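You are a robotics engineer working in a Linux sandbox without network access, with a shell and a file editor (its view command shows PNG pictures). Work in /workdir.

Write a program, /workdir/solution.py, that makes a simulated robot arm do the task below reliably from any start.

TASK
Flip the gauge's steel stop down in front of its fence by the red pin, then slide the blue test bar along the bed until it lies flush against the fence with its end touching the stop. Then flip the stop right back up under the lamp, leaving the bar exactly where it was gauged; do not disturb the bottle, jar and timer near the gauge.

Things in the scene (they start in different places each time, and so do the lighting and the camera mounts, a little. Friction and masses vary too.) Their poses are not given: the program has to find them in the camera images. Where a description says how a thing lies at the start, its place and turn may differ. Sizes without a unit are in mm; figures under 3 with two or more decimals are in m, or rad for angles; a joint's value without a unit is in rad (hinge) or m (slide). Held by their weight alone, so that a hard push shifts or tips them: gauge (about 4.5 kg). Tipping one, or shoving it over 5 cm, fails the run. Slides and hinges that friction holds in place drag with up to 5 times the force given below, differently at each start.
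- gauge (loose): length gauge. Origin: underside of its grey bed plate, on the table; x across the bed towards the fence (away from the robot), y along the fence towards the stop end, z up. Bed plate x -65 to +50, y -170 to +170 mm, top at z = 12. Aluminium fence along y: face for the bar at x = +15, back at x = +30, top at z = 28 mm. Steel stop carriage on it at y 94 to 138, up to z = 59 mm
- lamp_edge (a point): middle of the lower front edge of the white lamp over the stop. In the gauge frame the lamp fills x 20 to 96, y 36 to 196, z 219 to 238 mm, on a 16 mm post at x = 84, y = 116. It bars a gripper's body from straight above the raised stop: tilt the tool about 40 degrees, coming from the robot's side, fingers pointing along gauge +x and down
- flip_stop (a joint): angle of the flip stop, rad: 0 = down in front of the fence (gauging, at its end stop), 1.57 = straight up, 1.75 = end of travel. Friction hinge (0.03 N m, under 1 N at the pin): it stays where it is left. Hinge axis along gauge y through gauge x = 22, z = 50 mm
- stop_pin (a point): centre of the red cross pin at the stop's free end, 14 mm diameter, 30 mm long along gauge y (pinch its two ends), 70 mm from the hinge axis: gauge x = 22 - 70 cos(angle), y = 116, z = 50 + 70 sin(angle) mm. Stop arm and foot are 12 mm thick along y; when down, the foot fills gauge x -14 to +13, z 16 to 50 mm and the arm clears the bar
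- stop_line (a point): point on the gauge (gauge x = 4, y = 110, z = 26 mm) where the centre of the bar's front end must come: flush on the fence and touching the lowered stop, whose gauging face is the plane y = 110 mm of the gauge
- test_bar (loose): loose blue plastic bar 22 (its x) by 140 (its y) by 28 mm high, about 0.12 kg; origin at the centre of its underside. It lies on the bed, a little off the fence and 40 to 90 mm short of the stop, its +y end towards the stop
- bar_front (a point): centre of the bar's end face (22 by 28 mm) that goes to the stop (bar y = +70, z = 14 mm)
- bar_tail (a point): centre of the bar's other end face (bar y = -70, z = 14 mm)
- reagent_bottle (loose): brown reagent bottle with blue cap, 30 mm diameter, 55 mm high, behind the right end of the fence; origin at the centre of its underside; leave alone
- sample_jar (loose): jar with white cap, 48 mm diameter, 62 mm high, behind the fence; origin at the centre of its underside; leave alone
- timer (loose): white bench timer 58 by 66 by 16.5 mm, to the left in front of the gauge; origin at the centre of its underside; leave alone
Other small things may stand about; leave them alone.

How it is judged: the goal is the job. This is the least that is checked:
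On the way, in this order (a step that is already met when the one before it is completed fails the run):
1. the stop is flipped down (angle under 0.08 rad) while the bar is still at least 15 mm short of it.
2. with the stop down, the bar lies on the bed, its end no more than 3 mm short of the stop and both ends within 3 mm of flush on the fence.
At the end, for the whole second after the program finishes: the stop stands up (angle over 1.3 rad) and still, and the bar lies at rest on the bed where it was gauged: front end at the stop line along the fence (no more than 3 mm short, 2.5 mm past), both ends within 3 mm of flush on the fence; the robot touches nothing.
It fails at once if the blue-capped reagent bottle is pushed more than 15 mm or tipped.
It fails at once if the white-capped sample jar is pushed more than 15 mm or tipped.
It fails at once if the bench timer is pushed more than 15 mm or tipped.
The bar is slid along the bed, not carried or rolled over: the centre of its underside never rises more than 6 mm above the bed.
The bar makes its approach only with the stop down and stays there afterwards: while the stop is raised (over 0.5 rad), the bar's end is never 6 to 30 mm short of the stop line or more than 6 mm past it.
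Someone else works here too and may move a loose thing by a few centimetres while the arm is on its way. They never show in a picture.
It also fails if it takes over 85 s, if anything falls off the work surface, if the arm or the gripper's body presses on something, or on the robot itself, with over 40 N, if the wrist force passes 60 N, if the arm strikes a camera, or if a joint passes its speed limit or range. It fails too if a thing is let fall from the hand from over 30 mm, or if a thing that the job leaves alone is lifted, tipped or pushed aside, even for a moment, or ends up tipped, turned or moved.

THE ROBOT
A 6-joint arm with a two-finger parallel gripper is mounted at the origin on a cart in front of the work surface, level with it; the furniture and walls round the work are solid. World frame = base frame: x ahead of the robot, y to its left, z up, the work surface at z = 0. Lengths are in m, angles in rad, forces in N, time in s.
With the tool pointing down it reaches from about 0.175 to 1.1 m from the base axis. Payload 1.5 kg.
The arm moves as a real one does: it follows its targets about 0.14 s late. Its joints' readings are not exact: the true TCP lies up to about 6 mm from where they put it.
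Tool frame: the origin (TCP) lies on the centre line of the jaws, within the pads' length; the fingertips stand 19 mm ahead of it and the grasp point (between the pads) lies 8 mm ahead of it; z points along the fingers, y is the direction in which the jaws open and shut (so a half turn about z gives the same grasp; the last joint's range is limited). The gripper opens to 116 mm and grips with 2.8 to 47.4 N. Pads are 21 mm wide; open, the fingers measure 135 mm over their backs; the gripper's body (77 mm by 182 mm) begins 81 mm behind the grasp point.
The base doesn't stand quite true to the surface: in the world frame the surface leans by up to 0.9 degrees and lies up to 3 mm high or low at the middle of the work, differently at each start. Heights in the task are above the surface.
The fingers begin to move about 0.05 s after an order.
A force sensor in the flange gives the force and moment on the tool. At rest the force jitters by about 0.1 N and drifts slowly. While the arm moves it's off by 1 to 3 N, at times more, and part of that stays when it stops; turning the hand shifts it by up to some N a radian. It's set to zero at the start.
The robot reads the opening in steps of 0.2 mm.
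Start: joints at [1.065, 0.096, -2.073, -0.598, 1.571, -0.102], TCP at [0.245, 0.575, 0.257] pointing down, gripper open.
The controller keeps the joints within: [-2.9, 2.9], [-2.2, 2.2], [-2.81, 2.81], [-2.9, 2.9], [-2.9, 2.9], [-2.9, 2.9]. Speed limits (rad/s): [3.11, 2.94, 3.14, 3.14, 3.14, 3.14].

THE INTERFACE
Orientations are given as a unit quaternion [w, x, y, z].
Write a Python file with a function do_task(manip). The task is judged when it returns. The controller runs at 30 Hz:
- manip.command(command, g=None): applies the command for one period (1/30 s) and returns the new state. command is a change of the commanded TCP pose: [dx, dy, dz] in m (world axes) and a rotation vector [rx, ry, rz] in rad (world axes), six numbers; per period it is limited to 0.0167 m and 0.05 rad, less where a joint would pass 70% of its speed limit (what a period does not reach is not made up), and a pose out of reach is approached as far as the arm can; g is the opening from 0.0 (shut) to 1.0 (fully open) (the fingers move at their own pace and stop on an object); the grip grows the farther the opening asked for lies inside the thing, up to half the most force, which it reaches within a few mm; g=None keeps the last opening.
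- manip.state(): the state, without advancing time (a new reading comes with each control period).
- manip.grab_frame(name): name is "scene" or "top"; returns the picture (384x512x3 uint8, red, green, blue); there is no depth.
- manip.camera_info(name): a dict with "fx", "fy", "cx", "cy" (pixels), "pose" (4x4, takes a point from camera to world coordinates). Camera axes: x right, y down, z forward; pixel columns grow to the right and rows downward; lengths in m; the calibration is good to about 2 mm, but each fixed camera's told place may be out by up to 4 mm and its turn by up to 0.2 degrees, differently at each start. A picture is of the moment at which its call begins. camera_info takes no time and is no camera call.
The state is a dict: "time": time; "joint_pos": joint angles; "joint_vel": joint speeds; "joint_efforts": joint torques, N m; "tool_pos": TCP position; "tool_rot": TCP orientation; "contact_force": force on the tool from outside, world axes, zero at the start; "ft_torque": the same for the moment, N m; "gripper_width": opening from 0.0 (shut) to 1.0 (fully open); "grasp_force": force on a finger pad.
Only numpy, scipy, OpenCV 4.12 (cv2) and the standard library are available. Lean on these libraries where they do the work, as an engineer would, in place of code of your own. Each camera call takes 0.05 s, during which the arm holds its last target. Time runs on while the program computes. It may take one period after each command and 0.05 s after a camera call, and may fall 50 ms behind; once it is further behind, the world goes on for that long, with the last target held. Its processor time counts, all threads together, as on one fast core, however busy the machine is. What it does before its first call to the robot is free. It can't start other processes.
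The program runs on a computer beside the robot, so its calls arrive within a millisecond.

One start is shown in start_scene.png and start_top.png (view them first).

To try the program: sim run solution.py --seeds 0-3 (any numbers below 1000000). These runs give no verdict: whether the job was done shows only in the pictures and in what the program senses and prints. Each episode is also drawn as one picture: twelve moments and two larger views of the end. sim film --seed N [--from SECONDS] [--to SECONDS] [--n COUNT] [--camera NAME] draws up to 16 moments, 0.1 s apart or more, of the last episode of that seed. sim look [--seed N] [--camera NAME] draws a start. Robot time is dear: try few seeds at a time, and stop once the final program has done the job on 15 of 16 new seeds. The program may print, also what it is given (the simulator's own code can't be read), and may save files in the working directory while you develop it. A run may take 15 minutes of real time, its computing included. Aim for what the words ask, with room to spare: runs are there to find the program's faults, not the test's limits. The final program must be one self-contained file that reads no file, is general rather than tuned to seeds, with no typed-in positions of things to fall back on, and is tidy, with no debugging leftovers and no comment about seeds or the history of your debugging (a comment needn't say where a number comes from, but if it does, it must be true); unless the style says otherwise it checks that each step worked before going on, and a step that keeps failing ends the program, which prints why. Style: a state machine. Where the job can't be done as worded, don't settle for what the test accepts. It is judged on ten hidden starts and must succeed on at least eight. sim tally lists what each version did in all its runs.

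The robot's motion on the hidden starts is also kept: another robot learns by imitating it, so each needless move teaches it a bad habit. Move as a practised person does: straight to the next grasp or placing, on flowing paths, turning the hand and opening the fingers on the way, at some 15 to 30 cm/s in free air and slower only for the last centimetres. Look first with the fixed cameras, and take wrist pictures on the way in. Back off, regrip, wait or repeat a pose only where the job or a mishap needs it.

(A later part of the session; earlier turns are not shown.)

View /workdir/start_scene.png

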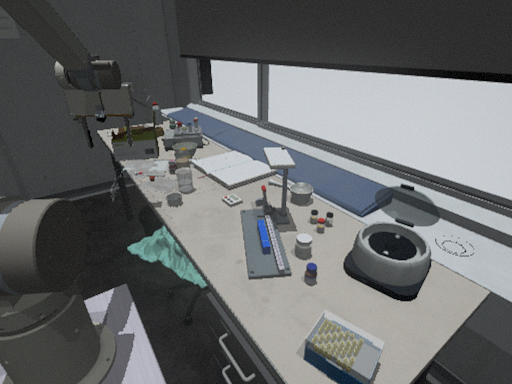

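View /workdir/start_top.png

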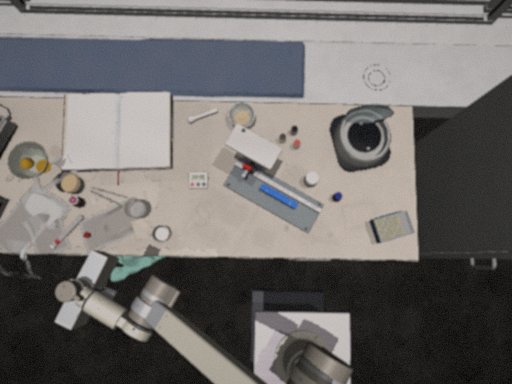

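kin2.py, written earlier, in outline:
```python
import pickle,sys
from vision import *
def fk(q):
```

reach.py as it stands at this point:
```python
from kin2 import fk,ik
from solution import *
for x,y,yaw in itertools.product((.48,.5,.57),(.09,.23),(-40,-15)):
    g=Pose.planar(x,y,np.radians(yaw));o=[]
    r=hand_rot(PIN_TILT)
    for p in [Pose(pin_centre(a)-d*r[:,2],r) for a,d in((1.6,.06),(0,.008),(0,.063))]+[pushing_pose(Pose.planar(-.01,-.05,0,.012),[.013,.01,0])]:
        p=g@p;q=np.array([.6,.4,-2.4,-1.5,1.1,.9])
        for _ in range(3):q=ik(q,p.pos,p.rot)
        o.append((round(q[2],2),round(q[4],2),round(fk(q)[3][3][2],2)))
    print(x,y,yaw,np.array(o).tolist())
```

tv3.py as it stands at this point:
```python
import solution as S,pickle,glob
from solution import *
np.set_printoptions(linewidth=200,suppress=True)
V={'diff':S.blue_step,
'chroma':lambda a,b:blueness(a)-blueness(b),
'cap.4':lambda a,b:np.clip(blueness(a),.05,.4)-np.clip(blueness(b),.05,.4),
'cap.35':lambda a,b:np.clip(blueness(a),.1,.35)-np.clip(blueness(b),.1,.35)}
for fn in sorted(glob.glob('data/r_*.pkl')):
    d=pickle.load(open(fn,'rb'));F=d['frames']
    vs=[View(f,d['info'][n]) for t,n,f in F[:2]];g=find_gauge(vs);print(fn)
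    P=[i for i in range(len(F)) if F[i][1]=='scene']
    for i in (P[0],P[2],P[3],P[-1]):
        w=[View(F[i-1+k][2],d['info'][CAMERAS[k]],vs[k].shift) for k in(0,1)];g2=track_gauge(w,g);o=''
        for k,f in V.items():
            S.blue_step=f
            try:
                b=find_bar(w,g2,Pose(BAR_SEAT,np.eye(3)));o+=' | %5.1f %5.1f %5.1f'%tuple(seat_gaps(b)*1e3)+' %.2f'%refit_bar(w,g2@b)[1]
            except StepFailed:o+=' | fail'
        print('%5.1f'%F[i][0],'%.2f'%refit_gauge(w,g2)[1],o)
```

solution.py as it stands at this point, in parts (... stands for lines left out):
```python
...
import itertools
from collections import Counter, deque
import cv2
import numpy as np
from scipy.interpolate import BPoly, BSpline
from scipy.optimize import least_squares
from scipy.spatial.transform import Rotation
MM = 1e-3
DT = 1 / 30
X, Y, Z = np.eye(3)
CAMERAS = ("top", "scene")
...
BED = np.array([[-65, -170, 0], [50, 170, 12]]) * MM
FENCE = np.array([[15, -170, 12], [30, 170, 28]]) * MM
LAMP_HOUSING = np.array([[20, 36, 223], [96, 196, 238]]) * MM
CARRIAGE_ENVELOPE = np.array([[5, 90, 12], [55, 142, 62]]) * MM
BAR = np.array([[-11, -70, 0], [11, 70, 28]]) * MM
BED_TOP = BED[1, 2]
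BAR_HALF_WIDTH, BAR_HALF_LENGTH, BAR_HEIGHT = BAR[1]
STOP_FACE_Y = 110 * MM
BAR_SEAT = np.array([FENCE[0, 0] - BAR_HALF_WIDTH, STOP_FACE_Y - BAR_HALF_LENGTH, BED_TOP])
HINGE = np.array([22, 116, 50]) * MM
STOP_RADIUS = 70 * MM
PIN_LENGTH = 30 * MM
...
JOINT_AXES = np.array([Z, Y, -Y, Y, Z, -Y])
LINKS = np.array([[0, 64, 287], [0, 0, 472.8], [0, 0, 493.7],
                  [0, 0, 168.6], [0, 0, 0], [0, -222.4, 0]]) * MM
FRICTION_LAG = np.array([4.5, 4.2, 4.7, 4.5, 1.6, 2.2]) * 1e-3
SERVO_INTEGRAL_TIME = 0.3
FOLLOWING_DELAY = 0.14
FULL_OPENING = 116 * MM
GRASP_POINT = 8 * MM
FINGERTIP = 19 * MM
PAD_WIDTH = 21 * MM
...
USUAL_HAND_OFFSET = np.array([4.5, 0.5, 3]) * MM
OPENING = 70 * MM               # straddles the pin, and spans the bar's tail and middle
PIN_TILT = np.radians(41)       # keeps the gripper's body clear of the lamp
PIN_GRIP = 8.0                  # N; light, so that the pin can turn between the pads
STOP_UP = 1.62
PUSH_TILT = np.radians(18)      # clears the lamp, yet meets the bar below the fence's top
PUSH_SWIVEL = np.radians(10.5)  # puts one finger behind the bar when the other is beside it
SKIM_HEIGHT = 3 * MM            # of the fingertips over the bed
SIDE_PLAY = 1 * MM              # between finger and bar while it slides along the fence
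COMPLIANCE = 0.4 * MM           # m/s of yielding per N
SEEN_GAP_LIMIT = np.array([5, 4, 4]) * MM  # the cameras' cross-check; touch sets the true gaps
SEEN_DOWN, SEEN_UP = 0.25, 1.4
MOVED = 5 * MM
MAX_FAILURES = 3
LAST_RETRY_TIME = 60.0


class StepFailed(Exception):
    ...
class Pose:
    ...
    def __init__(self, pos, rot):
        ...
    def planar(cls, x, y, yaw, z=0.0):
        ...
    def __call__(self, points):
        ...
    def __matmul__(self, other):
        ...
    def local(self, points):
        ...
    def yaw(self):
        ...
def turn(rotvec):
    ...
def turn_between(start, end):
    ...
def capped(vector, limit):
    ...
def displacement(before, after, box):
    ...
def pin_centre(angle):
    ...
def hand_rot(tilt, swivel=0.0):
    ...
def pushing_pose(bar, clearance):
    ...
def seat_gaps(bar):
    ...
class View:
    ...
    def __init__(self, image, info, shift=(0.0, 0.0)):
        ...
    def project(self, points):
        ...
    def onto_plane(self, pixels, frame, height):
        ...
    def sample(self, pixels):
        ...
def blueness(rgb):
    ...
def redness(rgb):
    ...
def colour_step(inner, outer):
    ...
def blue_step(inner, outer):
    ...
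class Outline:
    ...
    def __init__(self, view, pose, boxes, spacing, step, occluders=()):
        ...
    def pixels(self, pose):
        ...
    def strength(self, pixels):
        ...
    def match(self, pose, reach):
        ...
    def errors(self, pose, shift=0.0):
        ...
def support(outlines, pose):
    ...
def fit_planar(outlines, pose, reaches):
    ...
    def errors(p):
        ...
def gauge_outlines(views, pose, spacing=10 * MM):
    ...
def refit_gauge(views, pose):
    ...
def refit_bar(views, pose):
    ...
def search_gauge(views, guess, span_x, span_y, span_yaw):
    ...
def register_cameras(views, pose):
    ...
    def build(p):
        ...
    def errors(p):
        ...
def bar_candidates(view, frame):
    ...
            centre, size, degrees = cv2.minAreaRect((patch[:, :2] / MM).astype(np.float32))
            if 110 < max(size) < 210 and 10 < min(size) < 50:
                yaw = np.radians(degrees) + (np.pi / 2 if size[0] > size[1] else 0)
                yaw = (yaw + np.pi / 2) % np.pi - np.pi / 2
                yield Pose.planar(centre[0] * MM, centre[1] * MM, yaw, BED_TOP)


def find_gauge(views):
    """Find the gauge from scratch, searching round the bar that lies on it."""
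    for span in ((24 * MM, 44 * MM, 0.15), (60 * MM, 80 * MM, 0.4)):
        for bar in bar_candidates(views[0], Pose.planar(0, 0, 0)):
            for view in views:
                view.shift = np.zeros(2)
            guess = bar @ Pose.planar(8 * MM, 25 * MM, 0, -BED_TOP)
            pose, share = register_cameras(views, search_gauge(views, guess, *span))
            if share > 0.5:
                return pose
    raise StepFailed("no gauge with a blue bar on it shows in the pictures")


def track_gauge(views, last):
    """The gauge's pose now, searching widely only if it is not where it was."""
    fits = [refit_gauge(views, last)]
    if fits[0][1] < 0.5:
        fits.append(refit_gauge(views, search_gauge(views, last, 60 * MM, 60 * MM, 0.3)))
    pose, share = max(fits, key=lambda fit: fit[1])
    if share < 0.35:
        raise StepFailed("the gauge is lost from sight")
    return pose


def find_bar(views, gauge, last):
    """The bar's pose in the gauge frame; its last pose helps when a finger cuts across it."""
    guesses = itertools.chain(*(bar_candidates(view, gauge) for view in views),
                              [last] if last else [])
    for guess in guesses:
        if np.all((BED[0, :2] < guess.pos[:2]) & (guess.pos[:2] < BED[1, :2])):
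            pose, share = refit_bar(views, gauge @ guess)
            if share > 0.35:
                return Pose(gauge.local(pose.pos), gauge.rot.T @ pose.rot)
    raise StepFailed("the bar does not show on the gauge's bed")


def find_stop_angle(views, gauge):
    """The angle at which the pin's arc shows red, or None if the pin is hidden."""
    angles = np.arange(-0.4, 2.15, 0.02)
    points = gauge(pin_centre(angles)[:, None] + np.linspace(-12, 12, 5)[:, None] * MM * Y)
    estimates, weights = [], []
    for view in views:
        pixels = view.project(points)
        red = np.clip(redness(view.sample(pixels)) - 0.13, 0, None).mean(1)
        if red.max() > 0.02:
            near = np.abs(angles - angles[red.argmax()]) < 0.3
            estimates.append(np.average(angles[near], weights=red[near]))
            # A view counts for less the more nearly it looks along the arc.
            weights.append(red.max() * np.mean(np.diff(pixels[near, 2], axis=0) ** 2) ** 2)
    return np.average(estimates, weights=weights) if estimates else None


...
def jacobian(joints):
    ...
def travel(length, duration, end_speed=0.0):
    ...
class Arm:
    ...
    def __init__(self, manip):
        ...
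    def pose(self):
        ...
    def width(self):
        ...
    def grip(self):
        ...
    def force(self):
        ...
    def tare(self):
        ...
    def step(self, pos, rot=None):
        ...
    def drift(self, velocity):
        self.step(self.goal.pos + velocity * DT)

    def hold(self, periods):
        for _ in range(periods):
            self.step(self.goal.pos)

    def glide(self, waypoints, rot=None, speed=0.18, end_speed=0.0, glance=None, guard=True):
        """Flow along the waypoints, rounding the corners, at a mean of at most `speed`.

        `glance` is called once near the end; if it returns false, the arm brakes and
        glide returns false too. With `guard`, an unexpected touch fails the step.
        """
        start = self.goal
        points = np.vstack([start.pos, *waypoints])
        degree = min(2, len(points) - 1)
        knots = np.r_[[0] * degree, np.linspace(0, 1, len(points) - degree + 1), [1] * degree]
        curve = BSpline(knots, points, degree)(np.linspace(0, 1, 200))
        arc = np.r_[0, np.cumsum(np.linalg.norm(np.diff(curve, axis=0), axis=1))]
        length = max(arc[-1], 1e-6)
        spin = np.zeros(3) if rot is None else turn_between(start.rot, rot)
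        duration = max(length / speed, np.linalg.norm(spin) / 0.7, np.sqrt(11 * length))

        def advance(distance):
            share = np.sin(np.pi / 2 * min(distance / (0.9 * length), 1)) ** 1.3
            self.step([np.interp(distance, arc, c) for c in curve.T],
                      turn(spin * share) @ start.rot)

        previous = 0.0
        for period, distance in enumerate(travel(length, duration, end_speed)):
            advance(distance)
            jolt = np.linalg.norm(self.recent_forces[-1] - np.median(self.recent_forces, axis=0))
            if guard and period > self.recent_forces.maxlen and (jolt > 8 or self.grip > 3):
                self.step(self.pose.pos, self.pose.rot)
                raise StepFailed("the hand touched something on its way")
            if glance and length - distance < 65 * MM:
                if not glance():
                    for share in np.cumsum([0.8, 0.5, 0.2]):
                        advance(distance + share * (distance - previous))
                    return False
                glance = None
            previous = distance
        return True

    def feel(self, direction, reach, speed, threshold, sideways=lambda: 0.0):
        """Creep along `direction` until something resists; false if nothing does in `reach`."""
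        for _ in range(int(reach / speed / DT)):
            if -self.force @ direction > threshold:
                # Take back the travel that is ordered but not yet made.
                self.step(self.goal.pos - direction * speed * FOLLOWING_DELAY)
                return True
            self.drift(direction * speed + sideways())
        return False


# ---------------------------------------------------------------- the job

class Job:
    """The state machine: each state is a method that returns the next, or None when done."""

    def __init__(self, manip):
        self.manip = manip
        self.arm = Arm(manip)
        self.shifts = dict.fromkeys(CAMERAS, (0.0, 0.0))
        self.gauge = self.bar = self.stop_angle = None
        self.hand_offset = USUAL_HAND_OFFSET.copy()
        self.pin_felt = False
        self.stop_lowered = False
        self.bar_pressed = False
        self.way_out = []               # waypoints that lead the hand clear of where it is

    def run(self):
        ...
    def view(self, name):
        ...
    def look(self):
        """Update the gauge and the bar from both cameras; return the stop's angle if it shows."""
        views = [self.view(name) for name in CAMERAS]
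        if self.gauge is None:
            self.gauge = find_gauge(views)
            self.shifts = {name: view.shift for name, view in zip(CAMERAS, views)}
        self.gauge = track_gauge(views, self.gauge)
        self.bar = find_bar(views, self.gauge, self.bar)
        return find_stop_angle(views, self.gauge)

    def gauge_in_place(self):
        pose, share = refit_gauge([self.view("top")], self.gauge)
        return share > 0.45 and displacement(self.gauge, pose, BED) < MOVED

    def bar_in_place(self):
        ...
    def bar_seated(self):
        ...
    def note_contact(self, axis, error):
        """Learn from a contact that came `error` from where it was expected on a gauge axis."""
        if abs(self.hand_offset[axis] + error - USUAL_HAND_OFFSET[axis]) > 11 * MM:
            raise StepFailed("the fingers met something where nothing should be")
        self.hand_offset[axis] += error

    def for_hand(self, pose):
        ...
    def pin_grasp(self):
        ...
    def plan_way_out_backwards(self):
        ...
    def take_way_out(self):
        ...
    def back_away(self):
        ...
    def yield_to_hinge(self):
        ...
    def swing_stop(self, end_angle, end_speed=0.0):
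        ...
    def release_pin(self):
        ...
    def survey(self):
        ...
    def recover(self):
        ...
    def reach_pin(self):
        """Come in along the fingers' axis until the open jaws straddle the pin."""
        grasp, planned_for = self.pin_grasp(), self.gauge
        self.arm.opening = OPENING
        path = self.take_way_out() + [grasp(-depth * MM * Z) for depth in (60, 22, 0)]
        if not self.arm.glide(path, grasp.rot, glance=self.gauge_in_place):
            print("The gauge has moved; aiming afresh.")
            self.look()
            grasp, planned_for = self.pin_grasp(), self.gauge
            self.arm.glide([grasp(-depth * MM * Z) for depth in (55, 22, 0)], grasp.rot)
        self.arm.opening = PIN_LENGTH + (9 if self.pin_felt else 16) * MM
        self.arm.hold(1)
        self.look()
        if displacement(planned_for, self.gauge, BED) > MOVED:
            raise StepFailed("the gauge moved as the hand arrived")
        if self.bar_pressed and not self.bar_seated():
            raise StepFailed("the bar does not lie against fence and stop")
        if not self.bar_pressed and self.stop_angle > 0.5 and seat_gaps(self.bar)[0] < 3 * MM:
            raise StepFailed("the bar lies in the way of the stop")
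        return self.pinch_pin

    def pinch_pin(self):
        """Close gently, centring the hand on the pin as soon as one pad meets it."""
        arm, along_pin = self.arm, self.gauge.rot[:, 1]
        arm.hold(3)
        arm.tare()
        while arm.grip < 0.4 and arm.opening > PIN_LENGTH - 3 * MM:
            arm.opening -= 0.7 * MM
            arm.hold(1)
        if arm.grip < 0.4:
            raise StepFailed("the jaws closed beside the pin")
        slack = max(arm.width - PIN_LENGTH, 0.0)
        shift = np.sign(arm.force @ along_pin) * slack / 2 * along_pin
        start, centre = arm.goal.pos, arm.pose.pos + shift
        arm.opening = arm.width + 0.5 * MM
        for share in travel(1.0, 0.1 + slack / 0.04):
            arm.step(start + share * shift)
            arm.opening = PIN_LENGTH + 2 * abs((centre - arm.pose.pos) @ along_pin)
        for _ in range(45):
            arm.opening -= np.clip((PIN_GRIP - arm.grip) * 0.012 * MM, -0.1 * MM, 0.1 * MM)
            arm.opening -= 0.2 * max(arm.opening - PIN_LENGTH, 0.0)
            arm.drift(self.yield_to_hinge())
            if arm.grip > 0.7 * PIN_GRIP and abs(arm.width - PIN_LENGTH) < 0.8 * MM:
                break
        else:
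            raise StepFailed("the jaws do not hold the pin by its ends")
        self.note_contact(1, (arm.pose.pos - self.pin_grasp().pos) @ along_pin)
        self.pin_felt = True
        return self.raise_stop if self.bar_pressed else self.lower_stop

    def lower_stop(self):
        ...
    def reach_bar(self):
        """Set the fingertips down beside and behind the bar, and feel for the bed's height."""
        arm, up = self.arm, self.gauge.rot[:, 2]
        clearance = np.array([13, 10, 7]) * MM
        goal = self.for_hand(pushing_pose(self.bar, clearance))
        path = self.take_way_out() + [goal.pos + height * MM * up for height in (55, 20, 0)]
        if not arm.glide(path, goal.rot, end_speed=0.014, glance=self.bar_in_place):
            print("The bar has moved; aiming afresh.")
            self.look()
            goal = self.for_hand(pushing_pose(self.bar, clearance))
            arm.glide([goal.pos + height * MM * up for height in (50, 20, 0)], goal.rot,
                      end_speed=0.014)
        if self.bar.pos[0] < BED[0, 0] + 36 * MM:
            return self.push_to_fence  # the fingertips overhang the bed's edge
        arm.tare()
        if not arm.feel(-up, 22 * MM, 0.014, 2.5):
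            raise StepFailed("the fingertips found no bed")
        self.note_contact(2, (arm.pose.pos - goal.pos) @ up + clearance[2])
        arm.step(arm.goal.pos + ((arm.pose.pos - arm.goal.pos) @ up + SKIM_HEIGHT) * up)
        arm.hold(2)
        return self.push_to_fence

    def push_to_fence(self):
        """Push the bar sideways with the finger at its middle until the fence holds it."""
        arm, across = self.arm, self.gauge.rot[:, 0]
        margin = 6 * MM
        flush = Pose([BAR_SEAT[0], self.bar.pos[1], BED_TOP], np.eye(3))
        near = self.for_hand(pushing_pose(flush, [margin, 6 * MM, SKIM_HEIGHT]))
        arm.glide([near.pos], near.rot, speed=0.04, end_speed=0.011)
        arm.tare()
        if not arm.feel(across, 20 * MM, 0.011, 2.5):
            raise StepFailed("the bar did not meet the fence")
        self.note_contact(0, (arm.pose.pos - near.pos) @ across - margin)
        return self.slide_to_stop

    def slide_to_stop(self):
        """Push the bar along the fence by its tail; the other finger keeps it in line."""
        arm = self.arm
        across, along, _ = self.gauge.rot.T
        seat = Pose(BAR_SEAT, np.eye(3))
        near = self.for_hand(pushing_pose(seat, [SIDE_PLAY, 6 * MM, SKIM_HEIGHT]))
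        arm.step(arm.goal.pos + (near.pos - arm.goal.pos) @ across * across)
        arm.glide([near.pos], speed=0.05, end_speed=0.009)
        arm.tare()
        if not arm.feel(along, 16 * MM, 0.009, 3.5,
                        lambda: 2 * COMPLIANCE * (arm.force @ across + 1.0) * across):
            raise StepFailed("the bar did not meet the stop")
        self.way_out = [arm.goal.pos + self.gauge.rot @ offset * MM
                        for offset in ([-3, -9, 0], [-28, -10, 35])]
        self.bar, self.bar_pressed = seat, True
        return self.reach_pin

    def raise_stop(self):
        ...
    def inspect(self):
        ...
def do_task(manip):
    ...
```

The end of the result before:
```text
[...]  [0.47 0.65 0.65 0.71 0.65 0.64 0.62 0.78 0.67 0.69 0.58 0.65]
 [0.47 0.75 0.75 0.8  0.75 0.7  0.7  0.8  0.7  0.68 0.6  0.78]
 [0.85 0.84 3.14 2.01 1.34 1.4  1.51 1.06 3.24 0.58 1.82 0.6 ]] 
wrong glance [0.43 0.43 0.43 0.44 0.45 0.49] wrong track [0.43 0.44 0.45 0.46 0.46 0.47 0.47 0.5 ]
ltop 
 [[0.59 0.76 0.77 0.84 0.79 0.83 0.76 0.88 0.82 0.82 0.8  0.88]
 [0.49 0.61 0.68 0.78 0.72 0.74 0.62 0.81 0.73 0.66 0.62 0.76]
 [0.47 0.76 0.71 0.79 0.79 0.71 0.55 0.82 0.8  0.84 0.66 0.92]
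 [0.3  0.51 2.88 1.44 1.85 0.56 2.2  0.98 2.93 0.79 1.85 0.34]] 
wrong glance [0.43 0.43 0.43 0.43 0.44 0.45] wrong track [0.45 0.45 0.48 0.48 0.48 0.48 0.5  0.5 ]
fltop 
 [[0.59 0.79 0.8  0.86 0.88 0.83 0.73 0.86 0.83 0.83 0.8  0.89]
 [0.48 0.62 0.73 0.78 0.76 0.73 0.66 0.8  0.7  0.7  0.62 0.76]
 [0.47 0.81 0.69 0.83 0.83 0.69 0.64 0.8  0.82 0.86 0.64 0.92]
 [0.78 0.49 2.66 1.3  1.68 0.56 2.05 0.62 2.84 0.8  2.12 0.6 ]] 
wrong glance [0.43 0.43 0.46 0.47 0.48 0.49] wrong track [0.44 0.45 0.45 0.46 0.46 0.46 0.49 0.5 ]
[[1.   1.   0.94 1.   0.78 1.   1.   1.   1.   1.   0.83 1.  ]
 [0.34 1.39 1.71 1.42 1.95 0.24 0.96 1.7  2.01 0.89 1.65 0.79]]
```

```bash
cd /workdir; cat > e7.py <<'E'
exec(open('ed.py').read())
between("def find_gauge(","def find_bar(",'''def find_gauge(views):
    """Find the gauge from scratch, searching round the bar that lies on it: (pose, support)."""
    for span, needed in (((24 * MM, 44 * MM, 0.15), 0.55), ((60 * MM, 80 * MM, 0.4), 0.35)):
        for bar in bar_candidates(views[0], Pose.planar(0, 0, 0)):
            for view in views:
                view.shift = np.zeros(2)
            guess = bar @ Pose.planar(8 * MM, 25 * MM, 0, -BED_TOP)
            pose, share = register_cameras(views, search_gauge(views, guess, *span))
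            if share > needed:
                return pose, share
    raise StepFailed("no gauge with a blue bar on it shows in the pictures")


def track_gauge(views, last, good_support):
    """The gauge's pose now, searching widely only if it is not where it was."""
    fits = [refit_gauge(views, last)]
    if fits[0][1] < good_support:
        fits.append(refit_gauge(views, search_gauge(views, last, 60 * MM, 60 * MM, 0.3)))
    pose, share = max(fits, key=lambda fit: fit[1])
    if share < 0.6 * good_support:
        raise StepFailed("the gauge is lost from sight")
    return pose


''')
rep("            self.gauge = find_gauge(views)\n","            self.gauge, share = find_gauge(views)\n            self.good_support = 0.68 * share  # the arm and its shadow will hide some edges\n")
rep("track_gauge(views, self.gauge)","track_gauge(views, self.gauge, self.good_support)")
rep("self.gauge = self.bar = self.stop_angle = None","self.gauge = self.bar = self.stop_angle = self.good_support = None")
rep("share > 0.45 and","share > self.good_support and")
rep("MOVED = 5","MOVED = 6")
rep("> 11 * MM:","> 18 * MM:")
rep("(9 if self.pin_felt else 16)","(9 if self.pin_felt else 22)")
rep("arm.opening -= 0.7 * MM","arm.opening -= 0.8 * MM")
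rep("def glide(self, waypoints, rot=None, speed=0.18, end_speed=0.0, glance=None, guard=True):","def glide(self, waypoints, rot=None, speed=0.18, end_speed=0.0,\n              glance=None, until=None, guard=True):")
rep("glide returns false too. With `guard`, an unexpected touch fails the step.","glide returns false too, as it does at once when `until` comes true.\n        With `guard`, an unexpected touch fails the step.")
rep("""            jolt = np""","""            if until and until():
                self.halt()
                return False
            jolt = np""")
rep("                self.step(self.pose.pos, self.pose.rot)\n","                self.halt()\n")
rep("    def glide(",'''    def halt(self):
        self.step(self.pose.pos, self.pose.rot)

    def glide(''')
rep("""            self.drift(direction * speed + sideways())
        return False
""",'''            self.drift(direction * speed + sideways())
        return False

    def push_home(self, near, direction, threshold, sideways=lambda: 0.0):
        """Glide to the pose `near`, then feel on along `direction`; false if nothing resists."""
        if not self.glide([near.pos], near.rot, speed=0.05, end_speed=CREEP_SPEED,
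                          until=lambda: -self.force @ direction > threshold + 2.5
                          and (near.pos - self.pose.pos) @ direction < 8 * MM):
            return True
        if np.linalg.norm(self.force) < 3.5:  # sensor drift, not a contact
            self.tare()
        return self.feel(direction, 20 * MM, CREEP_SPEED, threshold, sideways)
''')
rep("COMPLIANCE = 0.4","CREEP_SPEED = 0.01\nCOMPLIANCE = 0.4")
rep("""        arm.glide([near.pos], near.rot, speed=0.04, end_speed=0.011)
        arm.tare()
        if not arm.feel(across, 20 * MM, 0.011, 2.5):""","        if not arm.push_home(near, across, 2.5):")
rep("""        arm.glide([near.pos], speed=0.05, end_speed=0.009)
        arm.tare()
        if not arm.feel(along, 16 * MM, 0.009, 3.5,
                        lambda""","""        if not arm.push_home(near, along, 3.5,
                             lambda""")
rep("""        self.way_out = [arm.goal.pos + self.gauge.rot""","""        shortfall = self.gauge.rot.T @ (near.pos - arm.pose.pos)
        if shortfall[0] > 1.5 * MM or shortfall[1] > -1.5 * MM:
            raise StepFailed("the bar jammed before it reached the stop")
        self.way_out = [arm.goal.pos + self.gauge.rot""")
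rep("""        if self.bar.pos[0] < BED[0, 0] + 36 * MM:
            return self.push_to_fence  # the fingertips overhang the bed's edge
        arm.tare()
""","""        arm.tare()
        if self.bar.pos[0] < BED[0, 0] + 36 * MM:
            return self.push_to_fence  # the fingertips overhang the bed's edge
""")
save()
E
python3 e7.py; awk 'length>100' solution.py; sed -n '/^class Arm/,$p' solution.py
cat >> tracer.py <<'E'
_ph=Arm.push_home
def _push(s,near,d,*a):
    r=_ph(s,near,d,*a);e=(s.pose.pos-near.pos)*1e3;print('   home %.1f side %.1f minq3 %.2f'%(e@d,e@np.cross(d,Z),min(x[2]['joint_pos'][2] for x in s.manip.log)));return r
Arm.push_home=_push
E
cat solution.py tracer.py harness.py > dev.py; sim run dev.py --seeds 11-14
python3 -c "
import pickle,numpy as np
print(np.min([s['joint_pos'] for _,_,s in pickle.load(open('data/r_0.34945.pkl','rb'))['log']],0))"
```

```text
class Arm:
    """Leads the tool along goal poses, making up for the joints' friction."""

    def __init__(self, manip):
        self.manip = manip
        self.state = manip.state()
        self.goal = self.sent = self.pose
        self.slip = np.zeros(6)      # the way each joint last moved, from -1 to 1
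        self.absorbed = np.zeros(6)  # the part of the friction that the servos have taken up
        self.opening = FULL_OPENING
        self.recent_forces = deque([np.array(self.state["contact_force"])], maxlen=10)
        self.force_zero = np.zeros(3)

    @property
    def pose(self):
        rot = Rotation.from_quat(np.roll(self.state["tool_rot"], -1)).as_matrix()
        return Pose(self.state["tool_pos"], rot)

    @property
    def width(self):
        return self.state["gripper_width"] * FULL_OPENING

    @property
    def grip(self):
        return self.state["grasp_force"]

    @property
    def force(self):
        return self.recent_forces[-1] - self.force_zero

    def tare(self):
        self.force_zero = np.mean(list(self.recent_forces)[-3:], axis=0)

    def step(self, pos, rot=None):
        """Run one period towards a goal, leading each joint by what friction holds it back."""
        goal = Pose(pos, self.goal.rot if rot is None else rot)
        jac = jacobian(self.state["joint_pos"])
        twist = np.r_[goal.pos - self.goal.pos, turn_between(self.goal.rot, goal.rot)]
        joint_step = np.linalg.lstsq(jac, twist, rcond=1e-3)[0]
        self.slip = np.clip(self.slip + joint_step / 0.5e-3, -1, 1)
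        joint_lead = FRICTION_LAG * self.slip - self.absorbed
        if self.grip < 1.2:  # the servos appear to stop integrating while the hand is loaded
            self.absorbed += joint_lead * DT / SERVO_INTEGRAL_TIME
        lead = jac @ joint_lead
        move = capped(goal.pos + lead[:3] - self.sent.pos, 16 * MM)
        spin = capped(turn_between(self.sent.rot, turn(lead[3:]) @ goal.rot), 0.048)
        self.state = self.manip.command(np.r_[move, spin], self.opening / FULL_OPENING)
        self.goal, self.sent = goal, Pose(self.sent.pos + move, turn(spin) @ self.sent.rot)
        self.recent_forces.append(np.array(self.state["contact_force"]))

    def drift(self, velocity):
        self.step(self.goal.pos + velocity * DT)

    def hold(self, periods):
        for _ in range(periods):
            self.step(self.goal.pos)

    def halt(self):
        self.step(self.pose.pos, self.pose.rot)

    def glide(self, waypoints, rot=None, speed=0.18, end_speed=0.0,
              glance=None, until=None, guard=True):
        """Flow along the waypoints, rounding the corners, at a mean of at most `speed`.

        `glance` is called once near the end; if it returns false, the arm brakes and
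        glide returns false too, as it does at once when `until` comes true.
        With `guard`, an unexpected touch fails the step.
        """
        start = self.goal
        points = np.vstack([start.pos, *waypoints])
        degree = min(2, len(points) - 1)
        knots = np.r_[[0] * degree, np.linspace(0, 1, len(points) - degree + 1), [1] * degree]
        curve = BSpline(knots, points, degree)(np.linspace(0, 1, 200))
        arc = np.r_[0, np.cumsum(np.linalg.norm(np.diff(curve, axis=0), axis=1))]
        length = max(arc[-1], 1e-6)
        spin = np.zeros(3) if rot is None else turn_between(start.rot, rot)
        duration = max(length / speed, np.linalg.norm(spin) / 0.7, np.sqrt(11 * length))

        def advance(distance):
            share = np.sin(np.pi / 2 * min(distance / (0.9 * length), 1)) ** 1.3
            self.step([np.interp(distance, arc, c) for c in curve.T],
                      turn(spin * share) @ start.rot)

        previous = 0.0
        for period, distance in enumerate(travel(length, duration, end_speed)):
            advance(distance)
            if until and until():
                self.halt()
                return False
            jolt = np.linalg.norm(self.recent_forces[-1] - np.median(self.recent_forces, axis=0))
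            if guard and period > self.recent_forces.maxlen and (jolt > 8 or self.grip > 3):
                self.halt()
                raise StepFailed("the hand touched something on its way")
            if glance and length - distance < 65 * MM:
                if not glance():
                    for share in np.cumsum([0.8, 0.5, 0.2]):
                        advance(distance + share * (distance - previous))
                    return False
                glance = None
            previous = distance
        return True

    def feel(self, direction, reach, speed, threshold, sideways=lambda: 0.0):
        """Creep along `direction` until something resists; false if nothing does in `reach`."""
        for _ in range(int(reach / speed / DT)):
            if -self.force @ direction > threshold:
                # Take back the travel that is ordered but not yet made.
                self.step(self.goal.pos - direction * speed * FOLLOWING_DELAY)
                return True
            self.drift(direction * speed + sideways())
        return False

    def push_home(self, near, direction, threshold, sideways=lambda: 0.0):
        """Glide to the pose `near`, then feel on along `direction`; false if nothing resists."""
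        if not self.glide([near.pos], near.rot, speed=0.05, end_speed=CREEP_SPEED,
                          until=lambda: -self.force @ direction > threshold + 2.5
                          and (near.pos - self.pose.pos) @ direction < 8 * MM):
            return True
        if np.linalg.norm(self.force) < 3.5:  # sensor drift, not a contact
            self.tare()
        return self.feel(direction, 20 * MM, CREEP_SPEED, threshold, sideways)


# ---------------------------------------------------------------- the job

class Job:
    """The state machine: each state is a method that returns the next, or None when done."""

    def __init__(self, manip):
        self.manip = manip
        self.arm = Arm(manip)
        self.shifts = dict.fromkeys(CAMERAS, (0.0, 0.0))
        self.gauge = self.bar = self.stop_angle = self.good_support = None
        self.hand_offset = USUAL_HAND_OFFSET.copy()
        self.pin_felt = False
        self.stop_lowered = False
        self.bar_pressed = False
        self.way_out = []               # waypoints that lead the hand clear of where it is

    def run(self):
        state, failures = self.survey, Counter()
        while state:
            try:
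                state = state()
            except StepFailed as failure:
                name, hand_clear = state.__name__, state in (self.survey, self.inspect)
                failures[name] += 1
                if failures[name] >= MAX_FAILURES or self.arm.state["time"] > LAST_RETRY_TIME:
                    print(f"Giving up in {name}: {failure}.")
                    if not hand_clear:
                        self.back_away()
                    return
                print(f"Retrying after {name}: {failure}.")
                state = self.survey if hand_clear else self.recover

    # Helpers.

    def view(self, name):
        return View(self.manip.grab_frame(name), self.manip.camera_info(name), self.shifts[name])

    def look(self):
        """Update the gauge and the bar from both cameras; return the stop's angle if it shows."""
        views = [self.view(name) for name in CAMERAS]
        if self.gauge is None:
            self.gauge, share = find_gauge(views)
            self.good_support = 0.68 * share  # the arm and its shadow will hide some edges
            self.shifts = {name: view.shift for name, view in zip(CAMERAS, views)}
        self.gauge = track_gauge(views, self.gauge, self.good_support)
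        self.bar = find_bar(views, self.gauge, self.bar)
        return find_stop_angle(views, self.gauge)

    def gauge_in_place(self):
        pose, share = refit_gauge([self.view("top")], self.gauge)
        return share > self.good_support and displacement(self.gauge, pose, BED) < MOVED

    def bar_in_place(self):
        bar = self.gauge @ self.bar
        pose, share = refit_bar([self.view("top")], bar)
        return share > 0.3 and displacement(bar, pose, BAR) < MOVED

    def bar_seated(self):
        gaps = seat_gaps(self.bar)
        return self.bar_pressed and np.all((-1.5 * SEEN_GAP_LIMIT < gaps) & (gaps < SEEN_GAP_LIMIT))

    def note_contact(self, axis, error):
        """Learn from a contact that came `error` from where it was expected on a gauge axis."""
        if abs(self.hand_offset[axis] + error - USUAL_HAND_OFFSET[axis]) > 18 * MM:
            raise StepFailed("the fingers met something where nothing should be")
        self.hand_offset[axis] += error

    def for_hand(self, pose):
        """The goal that brings the tool to a pose given in the gauge frame."""
        return self.gauge @ Pose(pose.pos + self.hand_offset, pose.rot)

    def pin_grasp(self):
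        rot = hand_rot(PIN_TILT)
        return self.for_hand(Pose(pin_centre(self.stop_angle) - GRASP_POINT * rot[:, 2], rot))

    def plan_way_out_backwards(self):
        self.way_out = [self.arm.goal(-depth * MM * Z) for depth in (22, 55)]

    def take_way_out(self):
        waypoints, self.way_out = self.way_out, []
        return waypoints

    def back_away(self):
        if not self.way_out:
            self.plan_way_out_backwards()
        self.arm.opening = OPENING
        self.arm.hold(5)
        self.arm.glide(self.take_way_out(), guard=False)

    def yield_to_hinge(self):
        """The velocity that relieves any load on the pin that does not turn the stop."""
        pin = self.gauge.local(self.arm.pose(GRASP_POINT * Z))
        tangent = self.gauge.rot @ np.cross(Y, pin - HINGE)
        load = self.arm.force - tangent * (self.arm.force @ tangent) / (tangent @ tangent)
        return COMPLIANCE * load

    def swing_stop(self, end_angle, end_speed=0.0):
        """Carry the pinched pin along its arc, letting it turn between the pads."""
        sweep = end_angle - self.stop_angle
        length = max(abs(sweep) * STOP_RADIUS, MM)
        shares = np.r_[0, travel(length, length / 0.06, end_speed)] / length
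        for stride in np.diff(self.gauge(pin_centre(self.stop_angle + sweep * shares)), axis=0):
            self.arm.drift(stride / DT + self.yield_to_hinge())
            if np.linalg.norm(self.arm.force) > 25:
                raise StepFailed("the stop does not swing freely")

    def release_pin(self):
        self.plan_way_out_backwards()
        self.arm.opening = OPENING
        self.arm.hold(2)

    # States.

    def survey(self):
        """Look at the scene and choose the step that it calls for."""
        self.stop_angle = self.look()
        if self.stop_angle is None:
            raise StepFailed("the red pin does not show")
        self.stop_lowered = self.stop_lowered and self.stop_angle < SEEN_DOWN
        if self.stop_lowered:
            self.stop_angle, self.bar_pressed = 0.0, self.bar_seated()
            return self.reach_pin if self.bar_pressed else self.reach_bar
        return self.inspect if self.bar_pressed and self.stop_angle > SEEN_UP else self.reach_pin

    def recover(self):
        self.back_away()
        return self.survey

    def reach_pin(self):
        """Come in along the fingers' axis until the open jaws straddle the pin."""
        grasp, planned_for = self.pin_grasp(), self.gauge
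        self.arm.opening = OPENING
        path = self.take_way_out() + [grasp(-depth * MM * Z) for depth in (60, 22, 0)]
        if not self.arm.glide(path, grasp.rot, glance=self.gauge_in_place):
            print("The gauge has moved; aiming afresh.")
            self.look()
            grasp, planned_for = self.pin_grasp(), self.gauge
            self.arm.glide([grasp(-depth * MM * Z) for depth in (55, 22, 0)], grasp.rot)
        self.arm.opening = PIN_LENGTH + (9 if self.pin_felt else 22) * MM
        self.arm.hold(1)
        self.look()
        if displacement(planned_for, self.gauge, BED) > MOVED:
            raise StepFailed("the gauge moved as the hand arrived")
        if self.bar_pressed and not self.bar_seated():
            raise StepFailed("the bar does not lie against fence and stop")
        if not self.bar_pressed and self.stop_angle > 0.5 and seat_gaps(self.bar)[0] < 3 * MM:
            raise StepFailed("the bar lies in the way of the stop")
        return self.pinch_pin

    def pinch_pin(self):
        """Close gently, centring the hand on the pin as soon as one pad meets it."""
        arm, along_pin = self.arm, self.gauge.rot[:, 1]
        arm.hold(3)
        arm.tare()
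        while arm.grip < 0.4 and arm.opening > PIN_LENGTH - 3 * MM:
            arm.opening -= 0.8 * MM
            arm.hold(1)
        if arm.grip < 0.4:
            raise StepFailed("the jaws closed beside the pin")
        slack = max(arm.width - PIN_LENGTH, 0.0)
        shift = np.sign(arm.force @ along_pin) * slack / 2 * along_pin
        start, centre = arm.goal.pos, arm.pose.pos + shift
        arm.opening = arm.width + 0.5 * MM
        for share in travel(1.0, 0.1 + slack / 0.04):
            arm.step(start + share * shift)
            arm.opening = PIN_LENGTH + 2 * abs((centre - arm.pose.pos) @ along_pin)
        for _ in range(45):
            arm.opening -= np.clip((PIN_GRIP - arm.grip) * 0.012 * MM, -0.1 * MM, 0.1 * MM)
            arm.opening -= 0.2 * max(arm.opening - PIN_LENGTH, 0.0)
            arm.drift(self.yield_to_hinge())
            if arm.grip > 0.7 * PIN_GRIP and abs(arm.width - PIN_LENGTH) < 0.8 * MM:
                break
        else:
            raise StepFailed("the jaws do not hold the pin by its ends")
        self.note_contact(1, (arm.pose.pos - self.pin_grasp().pos) @ along_pin)
        self.pin_felt = True
        return self.raise_stop if self.bar_pressed else self.lower_stop

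    def lower_stop(self):
        """Swing the stop down until it is felt to land."""
        down = -self.gauge.rot[:, 2]
        self.swing_stop(0.04, end_speed=0.015)
        drag = np.clip(-self.arm.force @ down, 0.0, 4.0)
        if not self.arm.feel(down, 18 * MM, 0.015, drag + 3.0, self.yield_to_hinge):
            raise StepFailed("the stop did not land on its end stop")
        self.release_pin()
        angle = self.look()
        if angle is not None and angle > SEEN_DOWN:
            raise StepFailed("the stop still shows raised")
        self.stop_lowered, self.stop_angle = True, 0.0
        return self.reach_bar

    def reach_bar(self):
        """Set the fingertips down beside and behind the bar, and feel for the bed's height."""
        arm, up = self.arm, self.gauge.rot[:, 2]
        clearance = np.array([13, 10, 7]) * MM
        goal = self.for_hand(pushing_pose(self.bar, clearance))
        path = self.take_way_out() + [goal.pos + height * MM * up for height in (55, 20, 0)]
        if not arm.glide(path, goal.rot, end_speed=0.014, glance=self.bar_in_place):
            print("The bar has moved; aiming afresh.")
            self.look()
            goal = self.for_hand(pushing_pose(self.bar, clearance))
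            arm.glide([goal.pos + height * MM * up for height in (50, 20, 0)], goal.rot,
                      end_speed=0.014)
        arm.tare()
        if self.bar.pos[0] < BED[0, 0] + 36 * MM:
            return self.push_to_fence  # the fingertips overhang the bed's edge
        if not arm.feel(-up, 22 * MM, 0.014, 2.5):
            raise StepFailed("the fingertips found no bed")
        self.note_contact(2, (arm.pose.pos - goal.pos) @ up + clearance[2])
        arm.step(arm.goal.pos + ((arm.pose.pos - arm.goal.pos) @ up + SKIM_HEIGHT) * up)
        arm.hold(2)
        return self.push_to_fence

    def push_to_fence(self):
        """Push the bar sideways with the finger at its middle until the fence holds it."""
        arm, across = self.arm, self.gauge.rot[:, 0]
        margin = 6 * MM
        flush = Pose([BAR_SEAT[0], self.bar.pos[1], BED_TOP], np.eye(3))
        near = self.for_hand(pushing_pose(flush, [margin, 6 * MM, SKIM_HEIGHT]))
        if not arm.push_home(near, across, 2.5):
            raise StepFailed("the bar did not meet the fence")
        self.note_contact(0, (arm.pose.pos - near.pos) @ across - margin)
        return self.slide_to_stop

    def slide_to_stop(self):
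        """Push the bar along the fence by its tail; the other finger keeps it in line."""
        arm = self.arm
        across, along, _ = self.gauge.rot.T
        seat = Pose(BAR_SEAT, np.eye(3))
        near = self.for_hand(pushing_pose(seat, [SIDE_PLAY, 6 * MM, SKIM_HEIGHT]))
        arm.step(arm.goal.pos + (near.pos - arm.goal.pos) @ across * across)
        if not arm.push_home(near, along, 3.5,
                             lambda: 2 * COMPLIANCE * (arm.force @ across + 1.0) * across):
            raise StepFailed("the bar did not meet the stop")
        shortfall = self.gauge.rot.T @ (near.pos - arm.pose.pos)
        if shortfall[0] > 1.5 * MM or shortfall[1] > -1.5 * MM:
            raise StepFailed("the bar jammed before it reached the stop")
        self.way_out = [arm.goal.pos + self.gauge.rot @ offset * MM
                        for offset in ([-3, -9, 0], [-28, -10, 35])]
        self.bar, self.bar_pressed = seat, True
        return self.reach_pin

    def raise_stop(self):
        self.stop_lowered = False
        self.swing_stop(STOP_UP)
        for _ in range(3):
            self.arm.drift(self.yield_to_hinge())
        self.release_pin()
        self.arm.hold(2)
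        self.arm.glide(self.take_way_out())
        return self.inspect

    def inspect(self):
        angle = self.look()
        if angle is None or angle < SEEN_UP:
            raise StepFailed("the stop does not stand up")
        if not self.bar_seated():
            raise StepFailed("the bar has left its gauged place")
        stop, front, tail = seat_gaps(self.bar) / MM
        print(f"Done. As the cameras see it: stop at {angle:.2f} rad; bar {stop:.1f} mm short "
              f"of the stop line, {front:.1f} and {tail:.1f} mm off the fence.")
        return None


def do_task(manip):
    Job(manip).run()
seed 11: ran (20.53 s, 0.08 s of it while the program computed)
  peaks (forces smoothed over 0.04 s; joint_speed as a share of its limit): {'wrist_N': 14.61, 'joint_speed': 0.33}
  printed:
       look 0.0 [505.2, 130.5, -0.7] -36.44 gaps [40.3  9.7 16. ] ang 1.69
       look 3.3 [504.4, 128.9, -0.7] -36.47 gaps [39.3  9.5 16.3] ang 1.68
    reach_pin 0.2-3.4  [4.5 0.5 3. ]
    pinch_pin 3.4-4.6 F 4.8 [ 4.5 11.3  3. ]
       look 7.2 [505.6, 130.5, -0.7] -36.53 gaps [40.8 10.6 16.2] ang 0.14
    lower_stop 4.6-7.3 F 13.7 [ 4.5 11.3  3. ]
    reach_bar 7.3-10.1  [ 4.5 11.3  0.1]
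       home 9.6 side -0.4 minq3 -2.60
    push_to_fence 10.1-11.7 F 6.0 [ 8.1 11.3  0.1]
       home 5.4 side 0.2 minq3 -2.60
    slide_to_stop 11.7-13.3 F 6.8 [ 8.1 11.3  0.1]
       look 15.0 [504.8, 129.7, -0.7] -36.51 gaps [-3.3  0.3  1.8] ang 0.13
    reach_pin 13.3-15.1  [ 8.1 11.3  0.1]
    pinch_pin 15.1-16.2 F 10.5 [ 8.1 11.7  0.1]
    raise_stop 16.2-19.1 F 11.5 [ 8.1 11.7  0.1]
       look 19.1 [505.3, 130.4, -0.7] -36.38 gaps [-3.6  0.2  2.1] ang 1.62
    Done. As the cameras see it: stop at 1.62 rad; bar -3.6 mm short of the stop line, 0.2 and 2.1 mm off the fence.
    /workdir/data/r_0.33193.pkl
seed 12: ran (20.55 s, 0.13 s of it while the program computed)
  peaks (forces smoothed over 0.04 s; joint_speed as a share of its limit): {'wrist_N': 13.4, 'joint_speed': 0.28}
  printed:
       look 0.0 [559.0, 116.6, -0.3] -24.97 gaps [69.1  6.9  5.1] ang 1.64
       look 3.4 [558.9, 116.1, -0.3] -25.07 gaps [68.6  7.2  5.1] ang 1.64
    reach_pin 0.2-3.5  [4.5 0.5 3. ]
    pinch_pin 3.5-5.1 F 7.5 [ 4.5 -1.3  3. ]
       look 7.5 [559.3, 116.9, -0.3] -25.12 gaps [69.5  7.3  5. ] ang 0.08
    lower_stop 5.1-7.6 F 13.5 [ 4.5 -1.3  3. ]
    reach_bar 7.6-10.1  [ 4.5 -1.3  4.4]
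       home 6.5 side -0.5 minq3 -2.56
    push_to_fence 10.1-11.3 F 5.9 [ 5.  -1.3  4.4]
       home 6.3 side 0.4 minq3 -2.56
    slide_to_stop 11.3-13.6 F 6.1 [ 5.  -1.3  4.4]
       look 15.2 [559.1, 116.5, -0.3] -25.0 gaps [-0.9 -2.5 -0.1] ang 0.11
    reach_pin 13.6-15.3  [ 5.  -1.3  4.4]
    pinch_pin 15.3-16.2 F 0.9 [ 5.  -0.5  4.4]
    raise_stop 16.2-19.1 F 9.2 [ 5.  -0.5  4.4]
       look 19.1 [559.4, 116.0, -0.3] -25.33 gaps [-1.3 -1.1  0.1] ang 1.6
    Done. As the cameras see it: stop at 1.60 rad; bar -1.3 mm short of the stop line, -1.1 and 0.1 mm off the fence.
    /workdir/data/r_0.32945.pkl
seed 13: ran (19.57 s, 0.18 s of it while the program computed)
  peaks (forces smoothed over 0.04 s; joint_speed as a share of its limit): {'wrist_N': 13.75, 'joint_speed': 0.31}
  printed:
       look 0.0 [470.1, 153.0, 0.3] -20.32 gaps [45.9  4.6  6.9] ang 1.6
       look 2.9 [470.3, 152.7, 0.3] -20.43 gaps [45.8  5.1  7. ] ang 1.59
    reach_pin 0.2-3.0  [4.5 0.5 3. ]
    pinch_pin 3.0-4.6 F 9.5 [ 4.5 -0.7  3. ]
       look 6.8 [470.4, 153.3, 0.3] -20.42 gaps [46.4  4.8  7. ] ang 0.13
    lower_stop 4.6-6.9 F 14.6 [ 4.5 -0.7  3. ]
    reach_bar 6.9-9.5  [ 4.5 -0.7  2.8]
       home 6.7 side -0.6 minq3 -2.69
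    push_to_fence 9.5-10.8 F 6.8 [ 5.2 -0.7  2.8]
       home 6.8 side 0.3 minq3 -2.69
    slide_to_stop 10.8-12.6 F 6.5 [ 5.2 -0.7  2.8]
       look 14.2 [470.4, 153.1, 0.3] -20.31 gaps [ 0.6 -0.7  0.5] ang 0.12
    reach_pin 12.6-14.3  [ 5.2 -0.7  2.8]
    pinch_pin 14.3-15.2 F 0.7 [ 5.2 -0.2  2.8]
    raise_stop 15.2-18.1 F 9.2 [ 5.2 -0.2  2.8]
       look 18.1 [470.7, 153.3, 0.3] -20.39 gaps [ 0.9 -0.3  0.6] ang 1.6
    Done. As the cameras see it: stop at 1.60 rad; bar 0.9 mm short of the stop line, -0.3 and 0.6 mm off the fence.
    /workdir/data/r_0.37474.pkl
seed 14: ran (20.59 s, 0.21 s of it while the program computed)
  peaks (forces smoothed over 0.04 s; joint_speed as a share of its limit): {'wrist_N': 12.56, 'joint_speed': 0.3}
  printed:
       look 0.0 [479.0, 82.0, -0.3] -21.29 gaps [61.5  8.5  6.9] ang 1.55
       look 3.2 [478.9, 82.1, -0.3] -21.09 gaps [61.3  8.3  6.9] ang 1.56
    reach_pin 0.2-3.3  [4.5 0.5 3. ]
    pinch_pin 3.3-4.8 F 8.8 [ 4.5 -4.2  3. ]
       look 7.2 [479.4, 82.3, -0.3] -21.33 gaps [62.1  8.7  7. ] ang 0.08
    lower_stop 4.8-7.3 F 14.1 [ 4.5 -4.2  3. ]
    reach_bar 7.3-10.0  [ 4.5 -4.2  2.1]
       home 8.8 side -0.4 minq3 -2.74
    push_to_fence 10.0-11.4 F 5.5 [ 7.3 -4.2  2.1]
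       home 6.5 side 0.3 minq3 -2.74
    slide_to_stop 11.4-13.6 F 5.9 [ 7.3 -4.2  2.1]
       look 15.2 [479.3, 82.2, -0.3] -21.26 gaps [-0.2 -1.7 -0.1] ang 0.1
    reach_pin 13.6-15.3  [ 7.3 -4.2  2.1]
    pinch_pin 15.3-16.2 F 2.5 [ 7.3 -3.4  2.1]
    raise_stop 16.2-19.1 F 9.0 [ 7.3 -3.4  2.1]
       look 19.1 [479.2, 81.8, -0.3] -21.27 gaps [-0.2 -1.7 -0. ] ang 1.61
    Done. As the cameras see it: stop at 1.61 rad; bar -0.2 mm short of the stop line, -1.7 and -0.0 mm off the fence.
    /workdir/data/r_0.32838.pkl
seed 11 drawn, picture: /workdir/pics/film_32_11.png
seed 12 drawn, picture: /workdir/pics/film_32_12.png
seed 13 drawn, picture: /workdir/pics/film_32_13.png
seed 14 drawn, picture: /workdir/pics/film_32_14.png
4 run
[-0.0089504   0.00631907 -2.72707701 -2.14618505  1.01227203 -0.10251496]
```

```bash
cd /workdir; cat > reach.py <<'E'
from kin2 import fk,ik
import solution as S
from solution import *
for x,y,yaw in ((.47,.07,-38),(.46,.06,-38),(.46,.06,-18),(.47,.07,-28)):
    g=Pose.planar(x,y,np.radians(yaw));o=[]
    for t in(10,14,18,22,26,30):
        S.PUSH_TILT=np.radians(t);p=g@pushing_pose(Pose.planar(-.004,-.05,0,.015),[.013,.01,0]);q=np.array([.6,.4,-2.4,-1.5,1.1,.9])
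        for _ in range(3):q=ik(q,p.pos,p.rot)
        o.append(round(float(q[2]),3))
    print(x,y,yaw,o)
E
python3 reach.py
cat > e8.py <<'E'
exec(open('ed.py').read())
between("    estimates, weights = [], []","\n\n# -----",'''    tracks = [view.project(points) for view in views]
    reds = [np.clip(redness(view.sample(track)) - 0.13, 0, None).mean(1)
            for view, track in zip(views, tracks)]
    # Other red things can line up with the arc in one view, but not in both.
    near = np.abs(angles - angles[np.sqrt(reds).sum(0).argmax()]) < 0.3
    estimates, weights = [], []
    for track, red in zip(tracks, reds):
        if red[near].max() > 0.02:
            estimates.append(np.average(angles[near], weights=red[near]))
            # A view counts for less the more nearly it looks along the arc.
            weights.append(red[near].max() * np.mean(np.diff(track[near, 2], axis=0) ** 2) ** 2)
    return np.average(estimates, weights=weights) if estimates else None
''')
rep("= 0.25, 1.4","= 0.3, 1.4")
save()
E
python3 e8.py; cat > tv6.py <<'E'
import pickle,glob
from solution import *
for fn in sorted(glob.glob('data/r_*.pkl')):
    d=pickle.load(open(fn,'rb'));F=d['frames'];vs=[View(f,d['info'][n]) for t,n,f in F[:2]];g,s=find_gauge(vs)
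    V=[View(f,d['info'][n],vs[CAMERAS.index(n)].shift) for t,n,f in F]
    print(round(s,2),[round(float(find_stop_angle(V[i-1:i+1],g)),2) for i in range(len(F)) if F[i][1]=='scene'])
E
python3 tv6.py; sim film --seed 14 --from 6.5 --to 19.5 --n 12 --camera scene
```

```text
0.47 0.07 -38 [-2.755, -2.768, -2.775, -2.775, -2.769, -2.756]
0.46 0.06 -38 [-2.777, -2.789, -2.795, -2.794, -2.786, -2.771]
0.46 0.06 -18 [-2.734, -2.751, -2.762, -2.764, -2.759, -4.042]
0.47 0.07 -28 [-2.739, -2.754, -2.763, -2.764, -2.758, -2.744]
0.82 [1.55, 1.55, 0.09, 0.11, 1.61]
0.74 [1.64, 1.64, 0.09, 0.11, 1.61]
0.56 [1.69, 1.69, 0.15, 0.12, 1.63]
0.79 [1.51, 1.51, 0.06, 0.1, 1.63]
0.73 [1.41, 1.41, 1.42, 0.14, -0.13, 0.1, 1.63]
0.78 [1.52, 1.52, 0.11, 0.12, 1.66]
0.72 [1.45, 1.45, 0.14, 0.11, 1.62]
0.76 [1.51, 1.52, 0.15, 0.14, 1.61]
0.77 [1.67, 1.67, 0.07, 0.14, 0.06, 0.15, 1.62]
0.84 [1.43, 1.44, 0.11, 0.1, 1.61]
0.72 [1.6, 1.6, 0.05, 0.11, 1.57]
0.85 [1.45, 1.46, 0.13, 0.11, 1.6]
0.81 [1.6, 1.6, 0.14, 0.13, 1.61]
0.73 [1.56, 1.56, 1.58, 0.08, -0.21, 0.11, 1.62]
0.84 [1.64, 1.64, 0.03, 0.15, 1.61]
picture: /workdir/pics/part_1_14.png
```

```bash
cd /workdir; sed -i 's/0.15), 0.55)/0.15), 0.5)/' solution.py; sim run solution.py --seeds 100-107
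```

View /workdir/pics/part_1_14.png

```text
seed 100: ran (20.26 s, 0.07 s of it while the program computed)
  peaks (forces smoothed over 0.04 s; joint_speed as a share of its limit): {'wrist_N': 13.87, 'joint_speed': 0.32}
  printed:
    Done. As the cameras see it: stop at 1.60 rad; bar -2.6 mm short of the stop line, -0.0 and 0.9 mm off the fence.
seed 101: ran (20.43 s, 0.08 s of it while the program computed)
  peaks (forces smoothed over 0.04 s; joint_speed as a share of its limit): {'wrist_N': 13.01, 'joint_speed': 0.3}
  printed:
    Done. As the cameras see it: stop at 1.64 rad; bar 0.5 mm short of the stop line, -0.7 and 0.9 mm off the fence.
seed 102: ran (19.96 s, 0.07 s of it while the program computed)
  peaks (forces smoothed over 0.04 s; joint_speed as a share of its limit): {'wrist_N': 13.47, 'joint_speed': 0.33}
  printed:
    Done. As the cameras see it: stop at 1.59 rad; bar -3.4 mm short of the stop line, 1.1 and 0.4 mm off the fence.
seed 103: ran (20.6 s, 0.08 s of it while the program computed)
  peaks (forces smoothed over 0.04 s; joint_speed as a share of its limit): {'wrist_N': 13.4, 'joint_speed': 0.3}
  printed:
    Done. As the cameras see it: stop at 1.62 rad; bar 1.2 mm short of the stop line, -1.3 and -0.1 mm off the fence.
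seed 104: ran (20.52 s, 0.1 s of it while the program computed)
  peaks (forces smoothed over 0.04 s; joint_speed as a share of its limit): {'wrist_N': 12.49, 'joint_speed': 0.35}
  printed:
    Done. As the cameras see it: stop at 1.63 rad; bar -1.0 mm short of the stop line, -0.3 and 2.1 mm off the fence.
seed 105: ran (20.14 s, 0.06 s of it while the program computed)
  peaks (forces smoothed over 0.04 s; joint_speed as a share of its limit): {'wrist_N': 15.17, 'joint_speed': 0.32}
  printed:
    Done. As the cameras see it: stop at 1.59 rad; bar -1.9 mm short of the stop line, 0.0 and 0.9 mm off the fence.
seed 106: ran (22.27 s, 0.53 s of it while the program computed)
  peaks (forces smoothed over 0.04 s; joint_speed as a share of its limit): {'wrist_N': 12.91, 'joint_speed': 0.29}
  printed:
    The gauge has moved; aiming afresh.
    Retrying after inspect: the bar has left its gauged place.
    Retrying after inspect: the bar has left its gauged place.
    Done. As the cameras see it: stop at 1.62 rad; bar 4.8 mm short of the stop line, -0.6 and 1.0 mm off the fence.
seed 107: ran (20.67 s, 0.08 s of it while the program computed)
  peaks (forces smoothed over 0.04 s; joint_speed as a share of its limit): {'wrist_N': 11.68, 'joint_speed': 0.27}
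  printed:
    Done. As the cameras see it: stop at 1.63 rad; bar -0.6 mm short of the stop line, -1.5 and 0.2 mm off the fence.
seed 100 drawn, picture: /workdir/pics/film_40_100.png
seed 101 drawn, picture: /workdir/pics/film_40_101.png
seed 102 drawn, picture: /workdir/pics/film_40_102.png
seed 103 drawn, picture: /workdir/pics/film_40_103.png
seed 104 drawn, picture: /workdir/pics/film_40_104.png
seed 105 drawn, picture: /workdir/pics/film_40_105.png
seed 106 drawn, picture: /workdir/pics/film_40_106.png
seed 107 drawn, picture: /workdir/pics/film_40_107.png
8 run
```

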